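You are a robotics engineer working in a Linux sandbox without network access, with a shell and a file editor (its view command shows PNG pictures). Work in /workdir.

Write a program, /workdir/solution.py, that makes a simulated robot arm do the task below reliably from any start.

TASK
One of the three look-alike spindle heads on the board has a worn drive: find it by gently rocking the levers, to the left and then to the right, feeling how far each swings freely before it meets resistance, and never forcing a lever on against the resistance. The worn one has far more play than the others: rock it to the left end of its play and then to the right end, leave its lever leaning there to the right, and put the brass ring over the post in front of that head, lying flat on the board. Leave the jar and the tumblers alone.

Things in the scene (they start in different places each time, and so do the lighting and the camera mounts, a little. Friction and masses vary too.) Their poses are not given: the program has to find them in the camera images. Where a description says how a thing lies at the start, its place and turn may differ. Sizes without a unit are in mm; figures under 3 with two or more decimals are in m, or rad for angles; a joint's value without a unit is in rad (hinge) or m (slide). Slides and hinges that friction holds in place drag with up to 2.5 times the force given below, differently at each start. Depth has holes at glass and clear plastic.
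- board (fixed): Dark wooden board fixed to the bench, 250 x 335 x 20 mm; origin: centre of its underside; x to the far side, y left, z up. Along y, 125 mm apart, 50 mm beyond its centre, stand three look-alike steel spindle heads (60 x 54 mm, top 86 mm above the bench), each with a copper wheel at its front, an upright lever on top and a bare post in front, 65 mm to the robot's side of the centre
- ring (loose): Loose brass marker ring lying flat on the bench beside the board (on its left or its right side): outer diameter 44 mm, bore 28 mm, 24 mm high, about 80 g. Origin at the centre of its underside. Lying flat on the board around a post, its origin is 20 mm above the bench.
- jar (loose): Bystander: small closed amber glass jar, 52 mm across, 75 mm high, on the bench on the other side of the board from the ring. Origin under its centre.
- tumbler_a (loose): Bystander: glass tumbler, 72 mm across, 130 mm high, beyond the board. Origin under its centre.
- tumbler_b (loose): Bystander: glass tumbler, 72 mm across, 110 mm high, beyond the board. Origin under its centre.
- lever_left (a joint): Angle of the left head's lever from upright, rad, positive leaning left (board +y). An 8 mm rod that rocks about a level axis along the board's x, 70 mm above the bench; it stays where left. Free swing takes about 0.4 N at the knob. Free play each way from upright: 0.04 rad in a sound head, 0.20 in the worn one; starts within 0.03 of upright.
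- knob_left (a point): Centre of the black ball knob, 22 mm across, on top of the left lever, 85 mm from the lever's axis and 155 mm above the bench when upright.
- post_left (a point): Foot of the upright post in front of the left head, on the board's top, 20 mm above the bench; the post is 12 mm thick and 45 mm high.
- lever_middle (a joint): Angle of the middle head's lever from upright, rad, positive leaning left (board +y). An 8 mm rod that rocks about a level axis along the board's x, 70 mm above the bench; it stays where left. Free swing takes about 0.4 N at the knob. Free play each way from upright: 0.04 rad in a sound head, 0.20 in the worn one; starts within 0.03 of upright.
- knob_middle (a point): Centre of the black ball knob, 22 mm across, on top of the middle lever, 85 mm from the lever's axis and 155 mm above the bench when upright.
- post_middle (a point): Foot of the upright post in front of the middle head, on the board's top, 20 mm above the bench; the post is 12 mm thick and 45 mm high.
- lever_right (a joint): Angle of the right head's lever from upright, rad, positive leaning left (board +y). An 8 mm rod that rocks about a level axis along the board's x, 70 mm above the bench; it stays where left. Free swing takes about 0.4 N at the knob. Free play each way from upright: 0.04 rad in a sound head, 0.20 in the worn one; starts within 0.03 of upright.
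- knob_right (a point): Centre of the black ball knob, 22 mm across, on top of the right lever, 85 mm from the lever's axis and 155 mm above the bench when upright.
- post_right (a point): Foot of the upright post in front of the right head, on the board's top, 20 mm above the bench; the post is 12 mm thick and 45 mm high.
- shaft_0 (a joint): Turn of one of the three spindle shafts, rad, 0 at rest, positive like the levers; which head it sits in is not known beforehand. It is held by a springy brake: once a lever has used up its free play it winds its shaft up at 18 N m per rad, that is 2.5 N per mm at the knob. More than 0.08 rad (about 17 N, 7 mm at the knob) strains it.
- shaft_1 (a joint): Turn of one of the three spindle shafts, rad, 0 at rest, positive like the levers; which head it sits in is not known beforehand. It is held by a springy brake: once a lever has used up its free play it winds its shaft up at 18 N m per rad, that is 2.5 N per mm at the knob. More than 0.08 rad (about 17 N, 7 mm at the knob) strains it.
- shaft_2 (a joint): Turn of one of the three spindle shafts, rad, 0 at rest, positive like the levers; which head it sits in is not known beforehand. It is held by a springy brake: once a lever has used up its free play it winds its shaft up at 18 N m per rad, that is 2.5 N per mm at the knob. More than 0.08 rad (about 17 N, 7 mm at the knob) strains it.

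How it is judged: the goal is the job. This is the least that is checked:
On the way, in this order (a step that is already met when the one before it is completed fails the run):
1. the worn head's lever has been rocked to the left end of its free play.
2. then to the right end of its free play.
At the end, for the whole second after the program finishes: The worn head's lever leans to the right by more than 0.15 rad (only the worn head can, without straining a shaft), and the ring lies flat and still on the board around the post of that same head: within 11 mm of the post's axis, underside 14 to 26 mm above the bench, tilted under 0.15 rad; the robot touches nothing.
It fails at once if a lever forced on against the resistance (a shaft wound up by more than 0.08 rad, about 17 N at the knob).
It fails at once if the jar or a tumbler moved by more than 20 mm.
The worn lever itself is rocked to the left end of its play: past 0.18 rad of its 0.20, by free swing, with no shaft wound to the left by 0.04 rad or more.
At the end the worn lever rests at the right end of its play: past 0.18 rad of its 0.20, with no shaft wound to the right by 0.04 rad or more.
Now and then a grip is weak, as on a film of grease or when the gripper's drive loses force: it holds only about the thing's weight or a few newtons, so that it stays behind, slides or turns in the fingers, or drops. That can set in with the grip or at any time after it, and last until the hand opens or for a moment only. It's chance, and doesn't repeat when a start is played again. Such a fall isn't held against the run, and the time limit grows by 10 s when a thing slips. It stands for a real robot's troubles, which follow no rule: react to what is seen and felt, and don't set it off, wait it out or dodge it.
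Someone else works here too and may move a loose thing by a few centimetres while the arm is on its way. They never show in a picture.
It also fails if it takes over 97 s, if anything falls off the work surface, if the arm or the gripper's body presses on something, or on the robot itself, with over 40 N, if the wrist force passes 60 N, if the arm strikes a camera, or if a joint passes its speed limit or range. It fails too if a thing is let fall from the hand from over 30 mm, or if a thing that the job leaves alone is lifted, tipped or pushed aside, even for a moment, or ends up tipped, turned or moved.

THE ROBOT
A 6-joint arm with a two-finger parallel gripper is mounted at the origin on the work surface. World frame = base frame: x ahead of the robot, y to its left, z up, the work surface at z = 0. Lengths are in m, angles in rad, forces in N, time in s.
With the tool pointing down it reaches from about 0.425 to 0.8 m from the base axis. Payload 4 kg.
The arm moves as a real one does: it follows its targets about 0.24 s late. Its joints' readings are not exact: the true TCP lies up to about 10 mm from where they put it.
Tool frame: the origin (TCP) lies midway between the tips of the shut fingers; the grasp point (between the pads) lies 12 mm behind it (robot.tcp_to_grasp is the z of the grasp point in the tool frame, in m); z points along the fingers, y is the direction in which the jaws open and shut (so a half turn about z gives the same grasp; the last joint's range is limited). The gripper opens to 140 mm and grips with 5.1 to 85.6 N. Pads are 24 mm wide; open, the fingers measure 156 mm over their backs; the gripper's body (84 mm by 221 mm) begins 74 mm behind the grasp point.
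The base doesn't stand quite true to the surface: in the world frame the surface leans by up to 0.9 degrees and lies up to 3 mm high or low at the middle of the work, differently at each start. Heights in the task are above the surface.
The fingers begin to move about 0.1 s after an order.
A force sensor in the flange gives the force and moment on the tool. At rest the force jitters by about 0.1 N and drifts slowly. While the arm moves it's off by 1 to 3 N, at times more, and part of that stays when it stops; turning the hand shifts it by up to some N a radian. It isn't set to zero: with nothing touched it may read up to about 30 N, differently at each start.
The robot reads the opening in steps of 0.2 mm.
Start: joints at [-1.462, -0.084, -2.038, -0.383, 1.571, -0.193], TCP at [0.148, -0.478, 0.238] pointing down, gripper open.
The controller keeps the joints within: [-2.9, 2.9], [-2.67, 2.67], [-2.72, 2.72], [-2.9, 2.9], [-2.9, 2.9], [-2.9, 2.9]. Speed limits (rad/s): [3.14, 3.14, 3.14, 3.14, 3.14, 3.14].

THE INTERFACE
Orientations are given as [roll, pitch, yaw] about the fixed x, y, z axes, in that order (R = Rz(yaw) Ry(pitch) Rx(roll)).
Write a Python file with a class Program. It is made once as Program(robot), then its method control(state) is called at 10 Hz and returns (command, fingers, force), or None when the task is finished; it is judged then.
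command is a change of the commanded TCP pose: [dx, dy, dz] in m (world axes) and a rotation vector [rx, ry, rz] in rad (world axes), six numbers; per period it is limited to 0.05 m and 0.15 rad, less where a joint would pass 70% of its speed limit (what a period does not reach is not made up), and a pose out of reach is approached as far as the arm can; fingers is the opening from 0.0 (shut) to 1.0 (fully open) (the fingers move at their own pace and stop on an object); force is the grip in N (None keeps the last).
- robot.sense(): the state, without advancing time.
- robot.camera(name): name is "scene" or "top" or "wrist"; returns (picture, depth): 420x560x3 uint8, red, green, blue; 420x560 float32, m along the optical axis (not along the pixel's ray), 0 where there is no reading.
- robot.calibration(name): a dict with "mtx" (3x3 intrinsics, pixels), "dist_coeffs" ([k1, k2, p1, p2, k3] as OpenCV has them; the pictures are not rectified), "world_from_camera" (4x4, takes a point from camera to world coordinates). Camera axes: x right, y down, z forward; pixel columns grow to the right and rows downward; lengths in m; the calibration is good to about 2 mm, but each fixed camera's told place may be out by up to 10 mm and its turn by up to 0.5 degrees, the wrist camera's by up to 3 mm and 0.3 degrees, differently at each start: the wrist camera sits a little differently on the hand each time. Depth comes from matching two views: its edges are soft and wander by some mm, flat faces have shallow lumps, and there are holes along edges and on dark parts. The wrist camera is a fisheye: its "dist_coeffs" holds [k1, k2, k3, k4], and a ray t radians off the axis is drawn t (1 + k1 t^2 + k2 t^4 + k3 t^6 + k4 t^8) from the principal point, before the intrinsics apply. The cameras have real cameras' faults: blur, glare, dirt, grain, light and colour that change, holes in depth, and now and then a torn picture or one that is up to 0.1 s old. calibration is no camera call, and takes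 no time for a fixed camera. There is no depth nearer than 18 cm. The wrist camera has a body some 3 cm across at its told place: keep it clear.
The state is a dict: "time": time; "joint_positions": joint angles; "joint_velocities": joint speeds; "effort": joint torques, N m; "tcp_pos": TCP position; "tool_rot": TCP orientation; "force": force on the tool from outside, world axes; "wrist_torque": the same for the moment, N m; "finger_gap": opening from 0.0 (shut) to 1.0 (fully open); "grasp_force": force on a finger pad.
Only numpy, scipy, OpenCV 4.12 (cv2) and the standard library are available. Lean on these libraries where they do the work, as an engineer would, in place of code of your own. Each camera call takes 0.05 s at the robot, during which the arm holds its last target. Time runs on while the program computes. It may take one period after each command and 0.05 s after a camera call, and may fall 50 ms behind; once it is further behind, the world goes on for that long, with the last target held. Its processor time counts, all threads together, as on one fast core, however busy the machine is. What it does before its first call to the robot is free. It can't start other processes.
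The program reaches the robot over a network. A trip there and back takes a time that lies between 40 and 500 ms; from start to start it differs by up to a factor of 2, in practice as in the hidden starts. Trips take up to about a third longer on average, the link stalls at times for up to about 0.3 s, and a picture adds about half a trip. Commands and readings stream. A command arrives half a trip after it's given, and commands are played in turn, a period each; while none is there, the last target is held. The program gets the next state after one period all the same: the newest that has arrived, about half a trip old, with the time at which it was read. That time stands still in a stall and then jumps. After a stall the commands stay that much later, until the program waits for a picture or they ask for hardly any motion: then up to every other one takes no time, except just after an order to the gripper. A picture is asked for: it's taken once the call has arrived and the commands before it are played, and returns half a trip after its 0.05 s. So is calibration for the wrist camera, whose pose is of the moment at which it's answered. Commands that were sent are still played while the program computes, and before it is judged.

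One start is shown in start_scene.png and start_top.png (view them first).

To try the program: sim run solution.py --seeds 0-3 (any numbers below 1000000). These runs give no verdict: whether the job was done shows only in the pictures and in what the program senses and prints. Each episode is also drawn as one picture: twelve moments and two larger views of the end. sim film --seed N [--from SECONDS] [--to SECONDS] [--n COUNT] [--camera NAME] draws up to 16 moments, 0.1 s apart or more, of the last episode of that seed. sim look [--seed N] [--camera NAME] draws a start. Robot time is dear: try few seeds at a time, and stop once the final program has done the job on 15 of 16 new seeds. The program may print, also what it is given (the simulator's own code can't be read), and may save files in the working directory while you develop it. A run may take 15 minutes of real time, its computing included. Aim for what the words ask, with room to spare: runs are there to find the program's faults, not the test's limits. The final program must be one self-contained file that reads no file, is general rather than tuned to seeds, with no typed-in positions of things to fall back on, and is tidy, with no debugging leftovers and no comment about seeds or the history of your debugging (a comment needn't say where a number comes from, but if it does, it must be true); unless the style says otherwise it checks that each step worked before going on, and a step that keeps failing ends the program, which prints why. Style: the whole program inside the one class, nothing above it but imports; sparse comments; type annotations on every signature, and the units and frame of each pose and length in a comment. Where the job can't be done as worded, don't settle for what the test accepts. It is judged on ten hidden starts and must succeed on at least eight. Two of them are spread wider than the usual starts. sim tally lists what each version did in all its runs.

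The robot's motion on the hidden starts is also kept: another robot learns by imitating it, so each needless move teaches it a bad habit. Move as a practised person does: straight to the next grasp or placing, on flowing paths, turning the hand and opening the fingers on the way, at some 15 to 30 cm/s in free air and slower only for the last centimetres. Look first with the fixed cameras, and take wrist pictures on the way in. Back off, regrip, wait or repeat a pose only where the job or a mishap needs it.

View /workdir/start_scene.png

View /workdir/start_top.png

```bash
cd /workdir; ls -la; sim --help; sim run --help; sim look --help; sim film --help; nproc; python3 -c "import cv2,scipy,matplotlib;print(cv2.__version__)"
```

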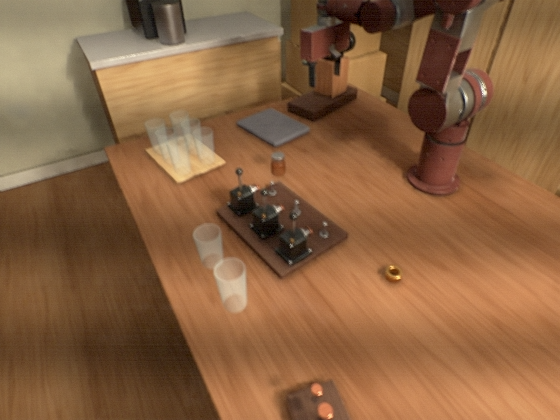

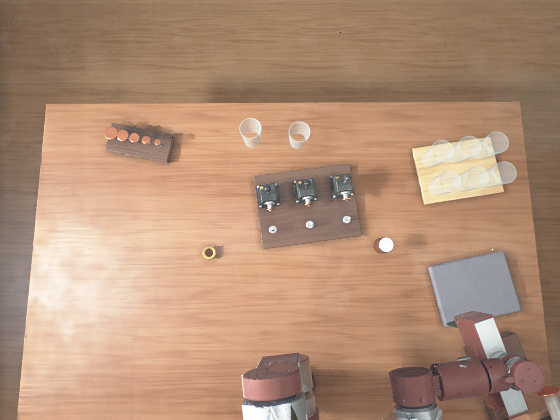

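```text
total 676
drwxr-xr-x  3 agent agent   4096 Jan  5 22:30 .
drwxr-xr-x 23 root  root    4096 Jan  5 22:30 ..
drwxr-xr-x  2 agent agent   4096 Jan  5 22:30 pics
-rw-r--r--  1 agent agent 329112 Jan  1  1970 start_scene.png
-rw-r--r--  1 agent agent 347654 Jan  1  1970 start_top.png
usage: sim [-h] {run,look,film,tally} ...

positional arguments:
  {run,look,film,tally}

options:
  -h, --help            show this help message and exit
usage: sim run [-h] [--seeds SEEDS] [--film] program

positional arguments:
  program

options:
  -h, --help     show this help message and exit
  --seeds SEEDS
  --film
usage: sim look [-h] [--seed SEED] [--camera CAMERA]

options:
  -h, --help       show this help message and exit
  --seed SEED
  --camera CAMERA
usage: sim film [-h] [--seed SEED] [--from START] [--to STOP] [--n N]
                [--camera CAMERA]

options:
  -h, --help       show this help message and exit
  --seed SEED
  --from START
  --to STOP
  --n N
  --camera CAMERA
4
Traceback (most recent call last):
  File "<string>", line 1, in <module>
    import cv2,scipy,matplotlib;print(cv2.__version__)
    ^^^^^^^^^^^^^^^^^^^^^^^^^^^
ModuleNotFoundError: No module named 'matplotlib'
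```

```bash
cd /workdir; mkdir -p d; cat > probe.py <<'E'
import numpy as np, pickle, time, os
class Program:
    def __init__(s, robot):
        s.r=robot
        print([a for a in dir(robot) if not a.startswith('_')], robot.tcp_to_grasp)
        st=robot.sense(); print(st)
        out={'st':st}
        for n in ['top','scene','wrist']:
            out[n]=(robot.camera(n),robot.calibration(n))
            print(n,out[n][1], robot.sense()['time'])
        pickle.dump(out,open('d/p_%d.pkl'%int(time.time()*1000),'wb'))
    def control(s,state): return None
E
sim run probe.py --seeds 0-7 > probe.log; head -70 probe.log; ls d pics; sim tally
```

```text
seed 0: ran (2.13 s)
  peaks (forces smoothed over 0.04 s; joint_speed as a share of its limit): {'wrist_N': 0.09, 'joint_speed': 0.0}
  printed:
    ['PlanningError', 'calibration', 'camera', 'sense', 'tcp_to_grasp'] -0.0115
    {'time': 0.0, 'joint_positions': array([-1.46242155, -0.07915306, -2.03797733, -0.37857392,  1.57082999,
           -0.19251058]), 'joint_velocities': array([ 7.21498249e-05, -4.66681135e-04, -6.48973361e-04, -1.29374201e-03,
           -1.71053420e-03, -2.28877762e-04]), 'effort': array([-7.94178388e-02, -2.35580702e+01,  2.76207296e+01, -6.11703404e+00,
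           -1.27592729e-02,  2.04612125e-02]), 'tcp_pos': array([ 0.14802114, -0.47598606,  0.23510745]), 'tool_rot': array([-3.13975078,  0.00927294, -1.26990259]), 'force': array([ 2.66671582,  4.85398293, -8.11310547]), 'wrist_torque': array([ 0.15810041, -0.01417349,  0.04449007]), 'grasp_force': 0.0, 'finger_gap': 0.9997152214153496}
    top {'mtx': array([[428.39125,   0.     , 276.79625],
           [  0.     , 428.39125, 189.97875],
           [  0.     ,   0.     ,   1.     ]]), 'dist_coeffs': array([0., 0., 0., 0., 0.]), 'world_from_camera': array([[-0.01013946, -0.98277043,  0.18455209,  0.35891984],
           [-0.99992075,  0.01134236,  0.0054634 ,  0.00914833],
           [-0.00746252, -0.18448207, -0.98280755,  1.42953697],
           [ 0.        ,  0.        ,  0.        ,  1.        ]])} 0.1667
    scene {'mtx': array([[377.475     ,   0.        , 287.94083333],
           [  0.        , 377.06666667, 210.025     ],
           [  0.        ,   0.        ,   1.        ]]), 'dist_coeffs': array([-5.457e-02,  6.415e-02,  2.800e-04, -1.000e-05, -2.073e-02]), 'world_from_camera': array([[-0.85916094,  0.35263999, -0.3707931 ,  0.95816035],
           [ 0.51147146,  0.61372897, -0.60144302,  0.635699  ],
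           [ 0.01547361, -0.70638644, -0.70765724,  0.81798538],
           [ 0.        ,  0.        ,  0.        ,  1.        ]])} 0.3917
    wrist {'mtx': array([[366.8875,   0.    , 279.5   ],
           [  0.    , 366.625 , 209.5   ],
           [  0.    ,   0.    ,   1.    ]]), 'dist_coeffs': array([-0.012,  0.   ,  0.   ,  0.   ]), 'world_from_camera': array([[-0.95539961, -0.28493747, -0.07760293,  0.18264657],
           [-0.29531106,  0.9202779 ,  0.25667091, -0.54752167],
           [-0.0017189 ,  0.26814029, -0.96337834,  0.41517712],
           [ 0.        ,  0.        ,  0.        ,  1.        ]])} 0.775
seed 1: ran (1.99 s)
  peaks (forces smoothed over 0.04 s; joint_speed as a share of its limit): {'wrist_N': 0.45, 'joint_speed': 0.0}
  printed:
    ['PlanningError', 'calibration', 'camera', 'sense', 'tcp_to_grasp'] -0.0115
    {'time': 0.0, 'joint_positions': array([-1.46256952, -0.07922862, -2.04712458, -0.37869979,  1.57076661,
           -0.19249904]), 'joint_velocities': array([-0.00169673, -0.00190037,  0.00274412, -0.00231043,  0.00050008,
            0.00107702]), 'effort': array([  0.34133802, -23.6217238 ,  25.7785042 ,  -6.0745942 ,
             0.06555384,   0.04766434]), 'tcp_pos': array([ 0.14755974, -0.47256247,  0.23048506]), 'tool_rot': array([-3.13810132,  0.01806563, -1.27003867]), 'force': array([ 0.64784501, -4.82098006, -2.09729577]), 'wrist_torque': array([0.01679359, 0.0026391 , 0.01429623]), 'grasp_force': 0.0, 'finger_gap': 0.9997152214153496}
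    top {'mtx': array([[428.39125,   0.     , 276.79625],
           [  0.     , 428.39125, 189.97875],
           [  0.     ,   0.     ,   1.     ]]), 'dist_coeffs': array([0., 0., 0., 0., 0.]), 'world_from_camera': array([[-0.01977195, -0.98350374,  0.17980395,  0.35406586],
           [-0.99978144,  0.02067103,  0.00312794,  0.03435526],
           [-0.00679308, -0.1797028 , -0.98369749,  1.4477918 ],
           [ 0.        ,  0.        ,  0.        ,  1.        ]])} 0.1583
    scene {'mtx': array([[377.475     ,   0.        , 287.94083333],
           [  0.        , 377.06666667, 210.025     ],
           [  0.        ,   0.        ,   1.        ]]), 'dist_coeffs': array([-5.457e-02,  6.415e-02,  2.800e-04, -1.000e-05, -2.073e-02]), 'world_from_camera': array([[-0.84675041,  0.35940987, -0.39222226,  0.97196624],
           [ 0.53174972,  0.59397482, -0.60368547,  0.62288951],
           [ 0.01599963, -0.71973499, -0.69406452,  0.76287821],
           [ 0.        ,  0.        ,  0.        ,  1.        ]])} 0.325
    wrist {'mtx': array([[366.8875,   0.    , 279.5   ],
           [  0.    , 366.625 , 209.5   ],
           [  0.    ,   0.    ,   1.    ]]), 'dist_coeffs': array([-0.012,  0.   ,  0.   ,  0.   ]), 'world_from_camera': array([[-0.95544602, -0.28450957, -0.07859519,  0.18235473],
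           [-0.29514579,  0.91778148,  0.26564285, -0.54565208],
           [-0.00344472,  0.27700445, -0.96086246,  0.40965973],
           [ 0.        ,  0.        ,  0.        ,  1.        ]])} 0.6417
seed 2: ran (2.27 s)
  peaks (forces smoothed over 0.04 s; joint_speed as a share of its limit): {'wrist_N': 0.08, 'joint_speed': 0.0}
  printed:
    ['PlanningError', 'calibration', 'camera', 'sense', 'tcp_to_grasp'] -0.0115
    {'time': 0.0, 'joint_positions': array([-1.46238688, -0.0837781 , -2.04721189, -0.37858542,  1.57083332,
           -0.19249469]), 'joint_velocities': array([-1.67600293e-03, -4.40082077e-04,  1.19761247e-03,  1.35432940e-03,
            3.62913914e-05, -8.87180984e-04]), 'effort': array([-1.70810053e-01, -2.58073387e+01,  2.57220670e+01, -6.11375019e+00,
           -1.31553336e-02, -3.65021069e-02]), 'tcp_pos': array([ 0.14769088, -0.4727868 ,  0.23262534]), 'tool_rot': array([-3.1388679 ,  0.01378541, -1.26987367]), 'force': array([-0.20181026, -1.67797206, -7.01395308]), 'wrist_torque': array([ 0.03546972, -0.10556537,  0.02559848]), 'grasp_force': 0.0, 'finger_gap': 0.9997152214153496}
    top {'mtx': array([[428.39125,   0.     , 276.79625],
           [  0.     , 428.39125, 189.97875],
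           [  0.     ,   0.     ,   1.     ]]), 'dist_coeffs': array([0., 0., 0., 0., 0.]), 'world_from_camera': array([[ 0.013681  , -0.98110672,  0.192983  ,  0.34719464],
           [-0.99982414, -0.01589851, -0.00994668,  0.03307617],
           [ 0.0128269 , -0.19281298, -0.98115168,  1.45344844],
           [ 0.        ,  0.        ,  0.        ,  1.        ]])} 0.2417
    scene {'mtx': array([[377.475     ,   0.        , 287.94083333],
           [  0.        , 377.06666667, 210.025     ],
           [  0.        ,   0.        ,   1.        ]]), 'dist_coeffs': array([-5.457e-02,  6.415e-02,  2.800e-04, -1.000e-05, -2.073e-02]), 'world_from_camera': array([[-0.85172314,  0.37411528, -0.36688614,  0.97386562],
           [ 0.52380452,  0.58915671, -0.61524238,  0.6436076 ],
d:
p_1799188272601.pkl
p_1799188272625.pkl
p_1799188272717.pkl
p_1799188272775.pkl
p_1799188276390.pkl
p_1799188276468.pkl
p_1799188276503.pkl
p_1799188276537.pkl

pics:
version 1, probe.py: 8 runs, on seeds 0-7; peak wrist force 0 N, highest fall 0 mm, largest shift of a thing to be left alone 0 mm
The program as it stands hasn't run.
```

```bash
cd /workdir; cat > v.py <<'E'
import pickle,glob,cv2,numpy as np
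fs=sorted(glob.glob('d/p_*.pkl'))
rows=[];rs=[]
for f in fs:
    o=pickle.load(open(f,'rb'))
    (im,d),c=o['top']
    K=c['mtx'];T=c['world_from_camera']
    v,u=np.mgrid[:420,:560]
    P=np.stack([(u-K[0,2])/K[0,0]*d,(v-K[1,2])/K[1,1]*d,d],-1)@T[:3,:3].T+T[:3,3]
    z=cv2.applyColorMap(np.clip((P[...,2]+.02)/.15*255,0,255).astype(np.uint8),cv2.COLORMAP_TURBO);z[d==0]=0
    a=np.hstack([im[100:300,160:430,::-1],z[100:300,160:430]])
    rows.append(cv2.resize(a,None,fx=1.8,fy=1.8,interpolation=cv2.INTER_CUBIC))
    rs.append(o['scene'][0][0][...,::-1])
cv2.imwrite('a.png',np.vstack([np.hstack(rows[i:i+2]) for i in range(0,8,2)]))
cv2.imwrite('b.png',np.vstack([np.hstack(rs[i:i+3]) for i in (0,3)]+[np.hstack(rs[6:]+[o['wrist'][0][0][...,::-1]])]))
E
python3 v.py; grep -E "^seed|\}\ [0-9.]+$" probe.log
```

View /workdir/a.png

View /workdir/b.png

```text
seed 0: ran (2.13 s)
           [ 0.        ,  0.        ,  0.        ,  1.        ]])} 0.1667
           [ 0.        ,  0.        ,  0.        ,  1.        ]])} 0.3917
           [ 0.        ,  0.        ,  0.        ,  1.        ]])} 0.775
seed 1: ran (1.99 s)
           [ 0.        ,  0.        ,  0.        ,  1.        ]])} 0.1583
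           [ 0.        ,  0.        ,  0.        ,  1.        ]])} 0.325
           [ 0.        ,  0.        ,  0.        ,  1.        ]])} 0.6417
seed 2: ran (2.27 s)
           [ 0.        ,  0.        ,  0.        ,  1.        ]])} 0.2417
           [ 0.        ,  0.        ,  0.        ,  1.        ]])} 0.4917
           [ 0.        ,  0.        ,  0.        ,  1.        ]])} 0.9083
seed 3: ran (2.25 s)
           [ 0.        ,  0.        ,  0.        ,  1.        ]])} 0.2083
           [ 0.        ,  0.        ,  0.        ,  1.        ]])} 0.4583
           [ 0.        ,  0.        ,  0.        ,  1.        ]])} 0.8833
seed 4: ran (2.47 s)
           [ 0.        ,  0.        ,  0.        ,  1.        ]])} 0.2417
           [ 0.        ,  0.        ,  0.        ,  1.        ]])} 0.6083
           [ 0.        ,  0.        ,  0.        ,  1.        ]])} 1.0917
seed 5: ran (2.58 s)
             1.00000000e+00]])} 0.3917
           [ 0.        ,  0.        ,  0.        ,  1.        ]])} 0.725
           [ 0.        ,  0.        ,  0.        ,  1.        ]])} 1.1833
seed 6: ran (2.06 s)
             1.00000000e+00]])} 0.1667
           [ 0.        ,  0.        ,  0.        ,  1.        ]])} 0.3833
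           [ 0.        ,  0.        ,  0.        ,  1.        ]])} 0.7
seed 7: ran (2.16 s)
           [ 0.        ,  0.        ,  0.        ,  1.        ]])} 0.2167
           [ 0.        ,  0.        ,  0.        ,  1.        ]])} 0.425
           [ 0.        ,  0.        ,  0.        ,  1.        ]])} 0.7833
grep: warning: stray \ before white space
```

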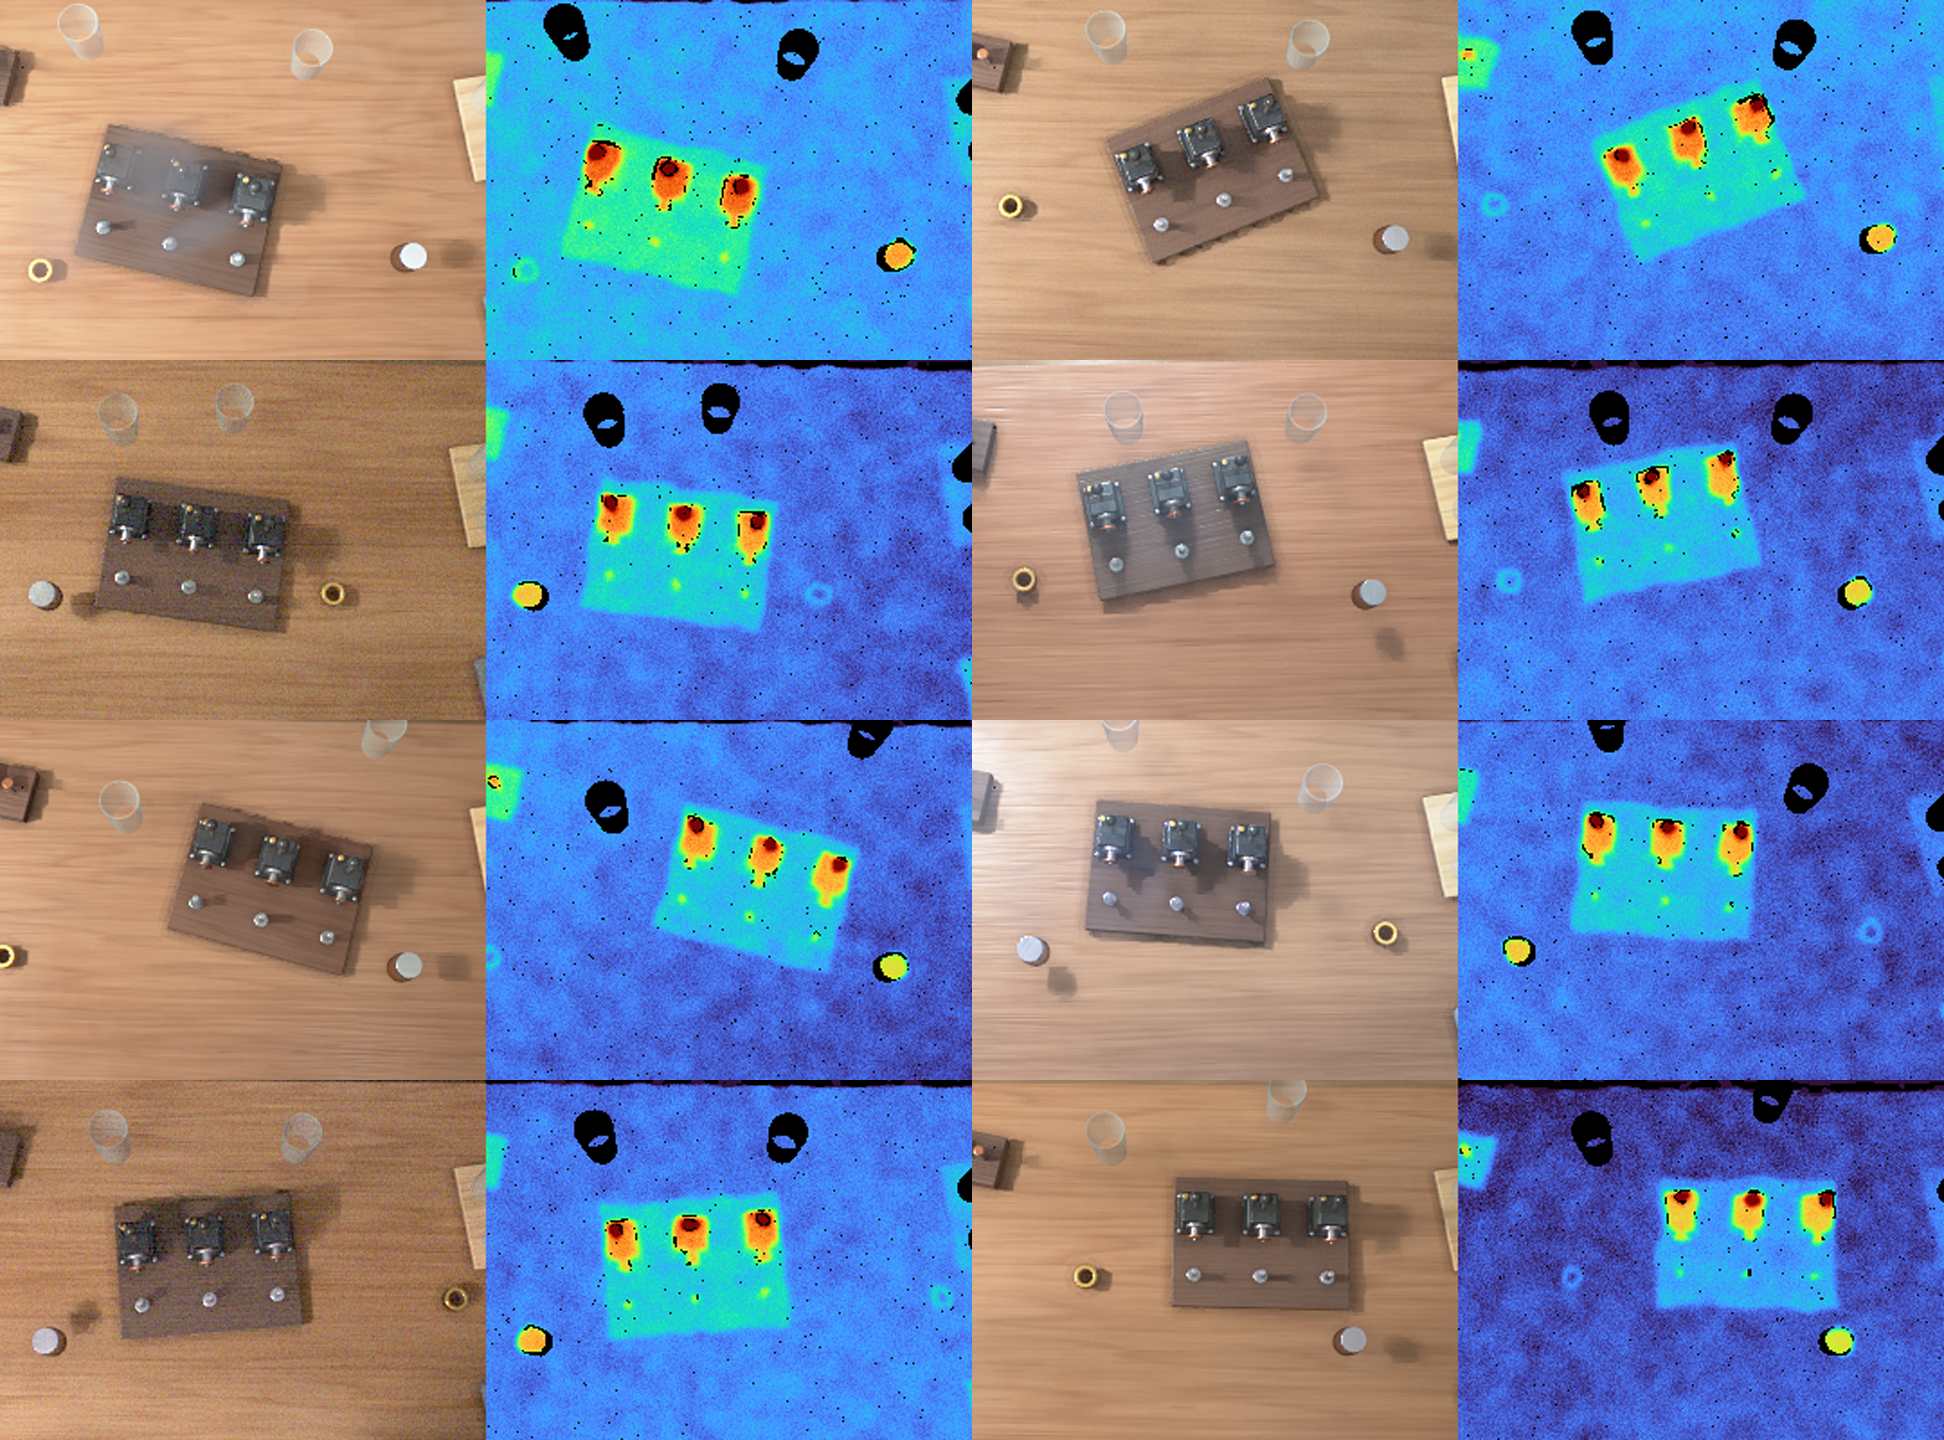

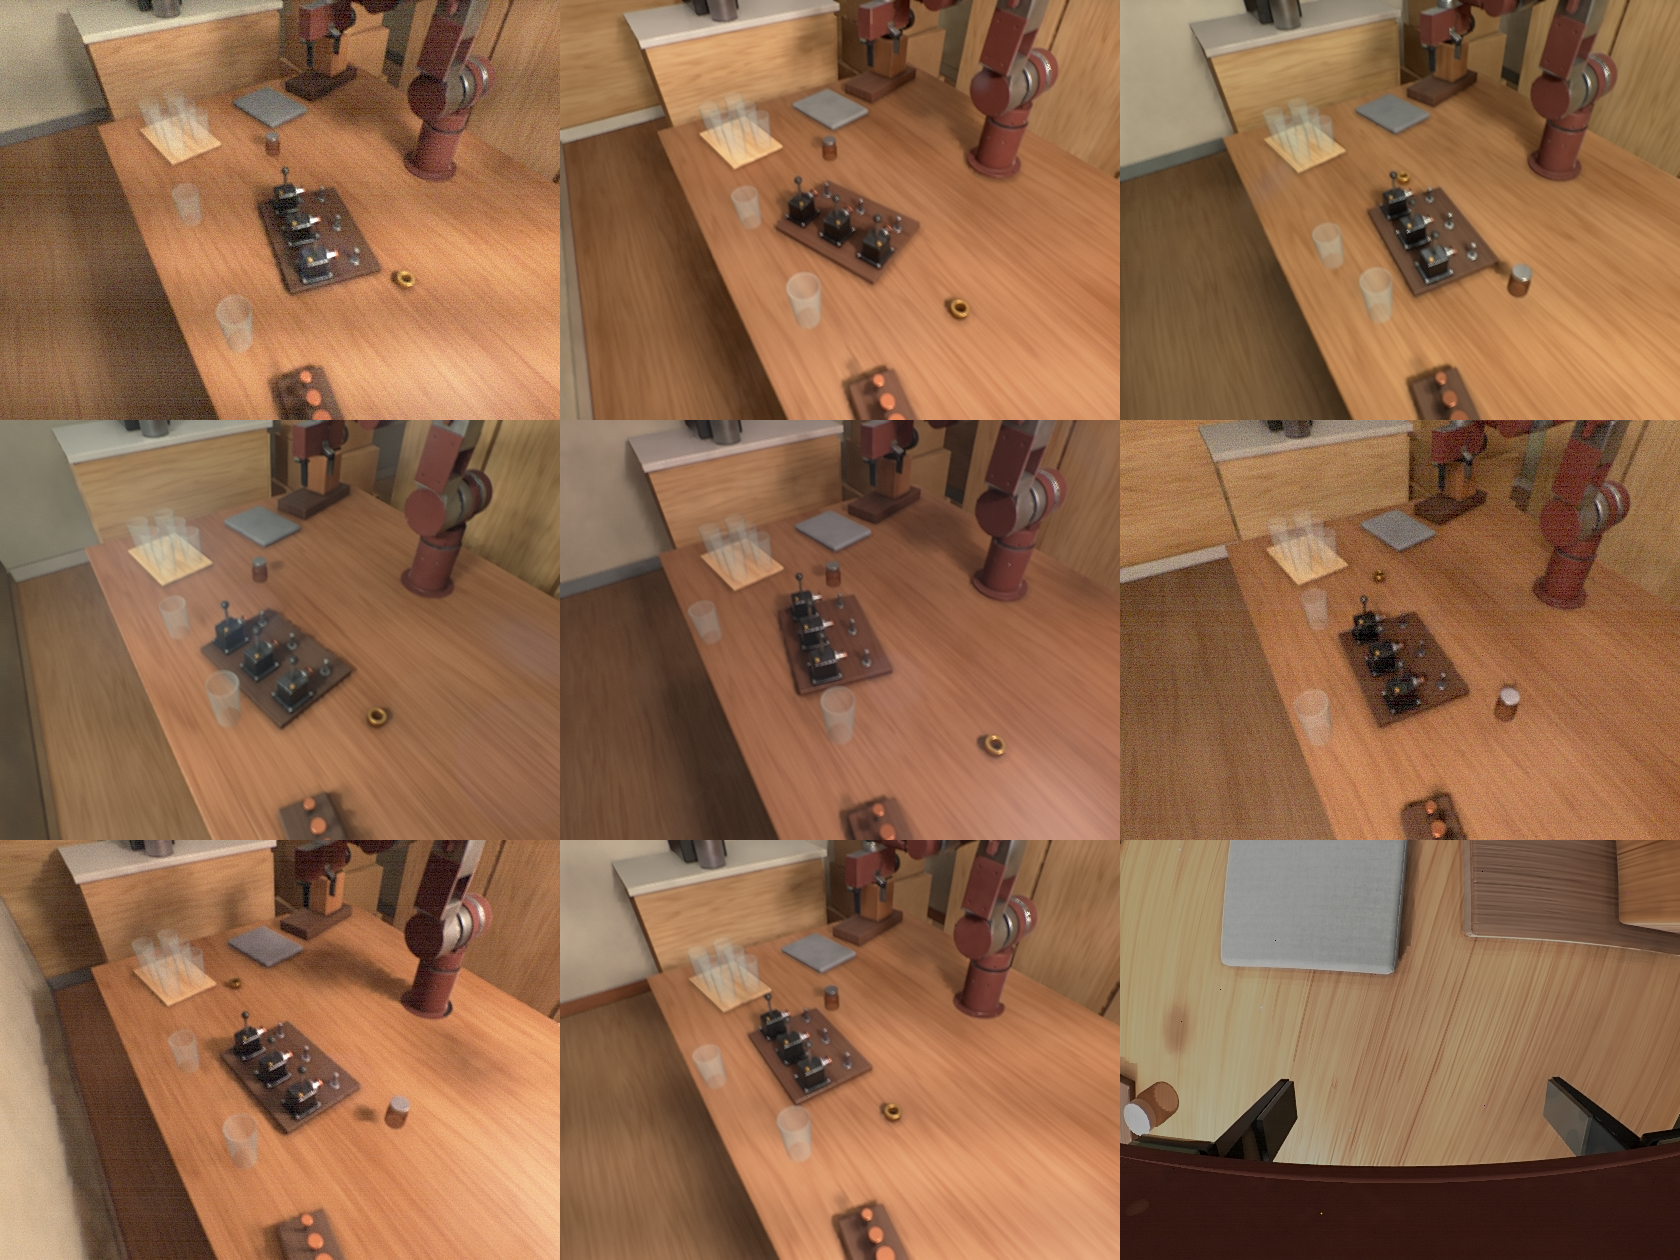

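```bash
cd /workdir; cat > base.py <<'E'
import numpy as np, cv2, pickle, time
from scipy import ndimage, optimize
from scipy.spatial.transform import Rotation as Rot
import itertools
def survey(im,d,c):
    K=c['mtx'];T=c['world_from_camera']
    v,u=np.mgrid[:420,:560]
    P=np.stack([(u-K[0,2])/K[0,0]*d,(v-K[1,2])/K[1,1]*d,d],-1)@T[:3,:3].T+T[:3,3]
    ok=(d>0)&(P[...,0]>.25)&(P[...,0]<.9)&(abs(P[...,1])<.55)
    Q=P[ok&(abs(P[...,2])<.05)][::7]
    A=np.c_[Q[:,:2],np.ones(len(Q))];pl=np.array([0,0,np.median(Q[:,2])])
    for tol in (.015,.008,.005,.005):
        k=abs(Q[:,2]-A@pl)<tol; pl=np.linalg.lstsq(A[k],Q[k,2],rcond=None)[0]
    h=P[...,2]-P[...,:2]@pl[:2]-pl[2]
    lab,n=ndimage.label(ndimage.binary_closing(ok&(h>.01)&(h<.2),iterations=1))
    best=None
    for i in np.flatnonzero(np.bincount(lab.ravel())>3000)[1:]:
        m=ndimage.binary_opening(lab==i,iterations=2)&ok
        (cx,cy),(a,b),ang=cv2.minAreaRect(P[m][:,:2].astype(np.float32))
        yaw=(np.radians(ang)+np.pi/4)%(np.pi/2)-np.pi/4
        if max(a,b)>.3:
            R=Rot.from_euler('z',yaw).as_matrix()[:2,:2]
            kn=[]
            for y in (-.125,0,.125):
                e=np.array([cx,cy])+R@[.05,y]
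                k=m&(h>.13)&(np.linalg.norm(P[...,:2]-e,axis=-1)<.04)
                kn.append(P[k][:,:2].mean(0))
            best=(np.array([cx,cy]),yaw,np.array(kn),pl,(a,b),(np.array(kn)-[cx,cy])@R)
    return best
E
cat > t.py <<'E'
from base import *
import glob
np.set_printoptions(precision=4,suppress=True)
for f in sorted(glob.glob('d/p_*.pkl')):
    o=pickle.load(open(f,'rb'));(im,d),c=o['top'];b=survey(im,d,c);print(b[0],round(b[1],3),b[3],np.array(b[4]),b[5].ravel())
    st=o['st'];T=np.eye(4);T[:3,:3]=Rot.from_euler('xyz',st['tool_rot']).as_matrix();T[:3,3]=st['tcp_pos']
    X=np.linalg.inv(T)@o['wrist'][1]['world_from_camera'];print('    ',X[:3,3],Rot.from_matrix(X[:3,:3]).as_euler('xyz'))
E
python3 t.py
cat base.py > probe2.py; cat >> probe2.py <<'E'
class Program:
    def __init__(s,r):
        s.r=r;s.st=r.sense();s.p=s.st['tcp_pos'].copy();s.R=Rot.from_euler('xyz',s.st['tool_rot']);s.f=1.;s.g=s.run();s.log=[];s.pics=[];s.tag=''
    def control(s,st):
        s.st=st
        c=next(s.g,None)
        s.log.append((st,s.p.copy(),s.tag))
        if c is None:
            pickle.dump((s.log,s.pics,s.b),open('d/q_%d.pkl'%abs(s.b[0][1]*1e5),'wb'));return None
        return c,s.f,20.
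    def step(s,p,R):
        c=np.r_[p-s.p,(R*s.R.inv()).as_rotvec()];s.p=p;s.R=R;return c
    def move(s,p,R,T,lin=False):
        p0=s.p;R0=s.R;w=(R*R0.inv()).as_rotvec();n=int(T*10)
        for i in range(1,n+1):
            t=i/n
            if not lin:t=t*t*(3-2*t)
            yield s.step(p0+t*(p-p0),Rot.from_rotvec(w*t)*R0)
    def wait(s,T):
        yield from s.move(s.p,s.R,T)
    def pic(s):
        s.pics.append((s.r.camera('wrist'),s.r.calibration('wrist'),s.r.sense()))
    def run(s):
        s.b=c,yaw,kn,*_=survey(*s.r.camera('top'),s.r.calibration('top'))
        print(c)
        R=Rot.from_euler('xyz',[np.pi,0,yaw]);B=Rot.from_euler('z',yaw).as_matrix()
        yield from s.wait(.5)
        s.f=.06/.14
        yield from s.move(np.r_[kn[0],.23],R,3);yield from s.wait(1);s.pic()
        yield from s.move(np.r_[kn[0],.19],R,1);yield from s.wait(1);s.pic()
        s.tag='free'
        for dy,T in ((.012,3),(-.024,6),(.012,1)):
            yield from s.move(s.p+B[:,1]*dy,R,T,True);yield from s.wait(1)
        s.tag=''
        yield from s.move(np.r_[kn[0],.145],R,1);yield from s.wait(1);s.pic()
        s.tag='rock';home=s.p
        for sg in (1,-1):
            f0=s.st['force']
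            for i in range(170):
                yield s.step(s.p+B[:,1]*sg*.0003,R)
                if -(s.st['force']-f0)@B[:,1]*sg>3:break
            yield from s.wait(1.5);s.pic()
            yield from s.move(home,R,1);yield from s.wait(1)
        s.tag=''
        yield from s.move(np.r_[kn[0],.21],R,1)
        yield from s.move(np.r_[kn[1],.21]-B[:,0]*.115,R,1.5)
        yield from s.move(np.r_[kn[1],.09]-B[:,0]*.115,R,1.5);yield from s.wait(1);s.pic()
E
sim run probe2.py --seeds 0-2
```

```text
[0.5386 0.0772] -0.259 [-0.0025  0.0102  0.0145] [0.3444 0.2615] [ 0.0516 -0.1252  0.0508 -0.0007  0.0479  0.1239]
     [ 0.0769 -0.0122 -0.1808] [-0.2622  0.0001  1.5719]
[ 0.5917 -0.0117] 0.401 [ 0.0142 -0.0015 -0.0016] [0.2614 0.3513] [ 0.0421 -0.1262  0.049  -0.0001  0.0456  0.1228]
     [ 0.0769 -0.0122 -0.1807] [-0.2623  0.0001  1.5719]
[0.574  0.0501] -0.099 [ 0.0064  0.0109 -0.0018] [0.351  0.2644] [ 0.0456 -0.1314  0.0462 -0.0018  0.0499  0.1249]
     [ 0.0769 -0.0122 -0.1807] [-0.2623  0.0001  1.5719]
[0.6264 0.055 ] 0.193 [-0.0166  0.0062  0.008 ] [0.263  0.3466] [ 0.0529 -0.1296  0.0495  0.003   0.0472  0.1218]
     [ 0.0769 -0.0122 -0.1806] [-0.2626  0.      1.5719]
[ 0.6176 -0.0667] -0.242 [ 0.0137  0.0111 -0.0074] [0.3494 0.2593] [ 0.0449 -0.1282  0.0473 -0.0072  0.0457  0.1247]
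     [ 0.0769 -0.0122 -0.1808] [-0.2622  0.0001  1.5719]
[0.6349 0.0252] -0.076 [-0.0013  0.0131 -0.0007] [0.3432 0.2617] [ 0.0487 -0.1289  0.0489 -0.0017  0.0535  0.1222]
     [ 0.0769 -0.0122 -0.1806] [-0.2625  0.0001  1.5719]
[0.583  0.0184] 0.089 [-0.0095 -0.0032  0.0097] [0.2632 0.352 ] [ 0.0502 -0.1215  0.0508  0.0045  0.0499  0.1312]
     [ 0.0769 -0.0122 -0.1806] [-0.2625  0.0001  1.5719]
[ 0.6236 -0.1068] -0.017 [-0.0122 -0.0025 -0.0003] [0.3515 0.2646] [ 0.0543 -0.1287  0.0508 -0.0002  0.0536  0.1229]
     [ 0.0769 -0.0122 -0.1808] [-0.2622  0.0001  1.5719]
seed 0: ran (55.78 s, 0.05 s of it while the program computed)
  peaks (forces smoothed over 0.04 s; joint_speed as a share of its limit): {'wrist_N': 6.84, 'joint_speed': 0.21}
  printed:
    [0.53860968 0.07715679]
seed 1: ran (64.84 s, 0.07 s of it while the program computed)
  peaks (forces smoothed over 0.04 s; joint_speed as a share of its limit): {'wrist_N': 7.01, 'joint_speed': 0.22}
  printed:
    [0.62639147 0.05503143]
seed 2: ran (65.84 s, 0.07 s of it while the program computed)
  peaks (forces smoothed over 0.04 s; joint_speed as a share of its limit): {'wrist_N': 7.85, 'joint_speed': 0.2}; upsets: ['ring was moved 19 mm at 55.2 s']
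  printed:
    [0.57397079 0.05014153]
seed 0 drawn, picture: /workdir/pics/film_11_0.png
seed 1 drawn, picture: /workdir/pics/film_11_1.png
seed 2 drawn, picture: /workdir/pics/film_11_2.png
3 run
```

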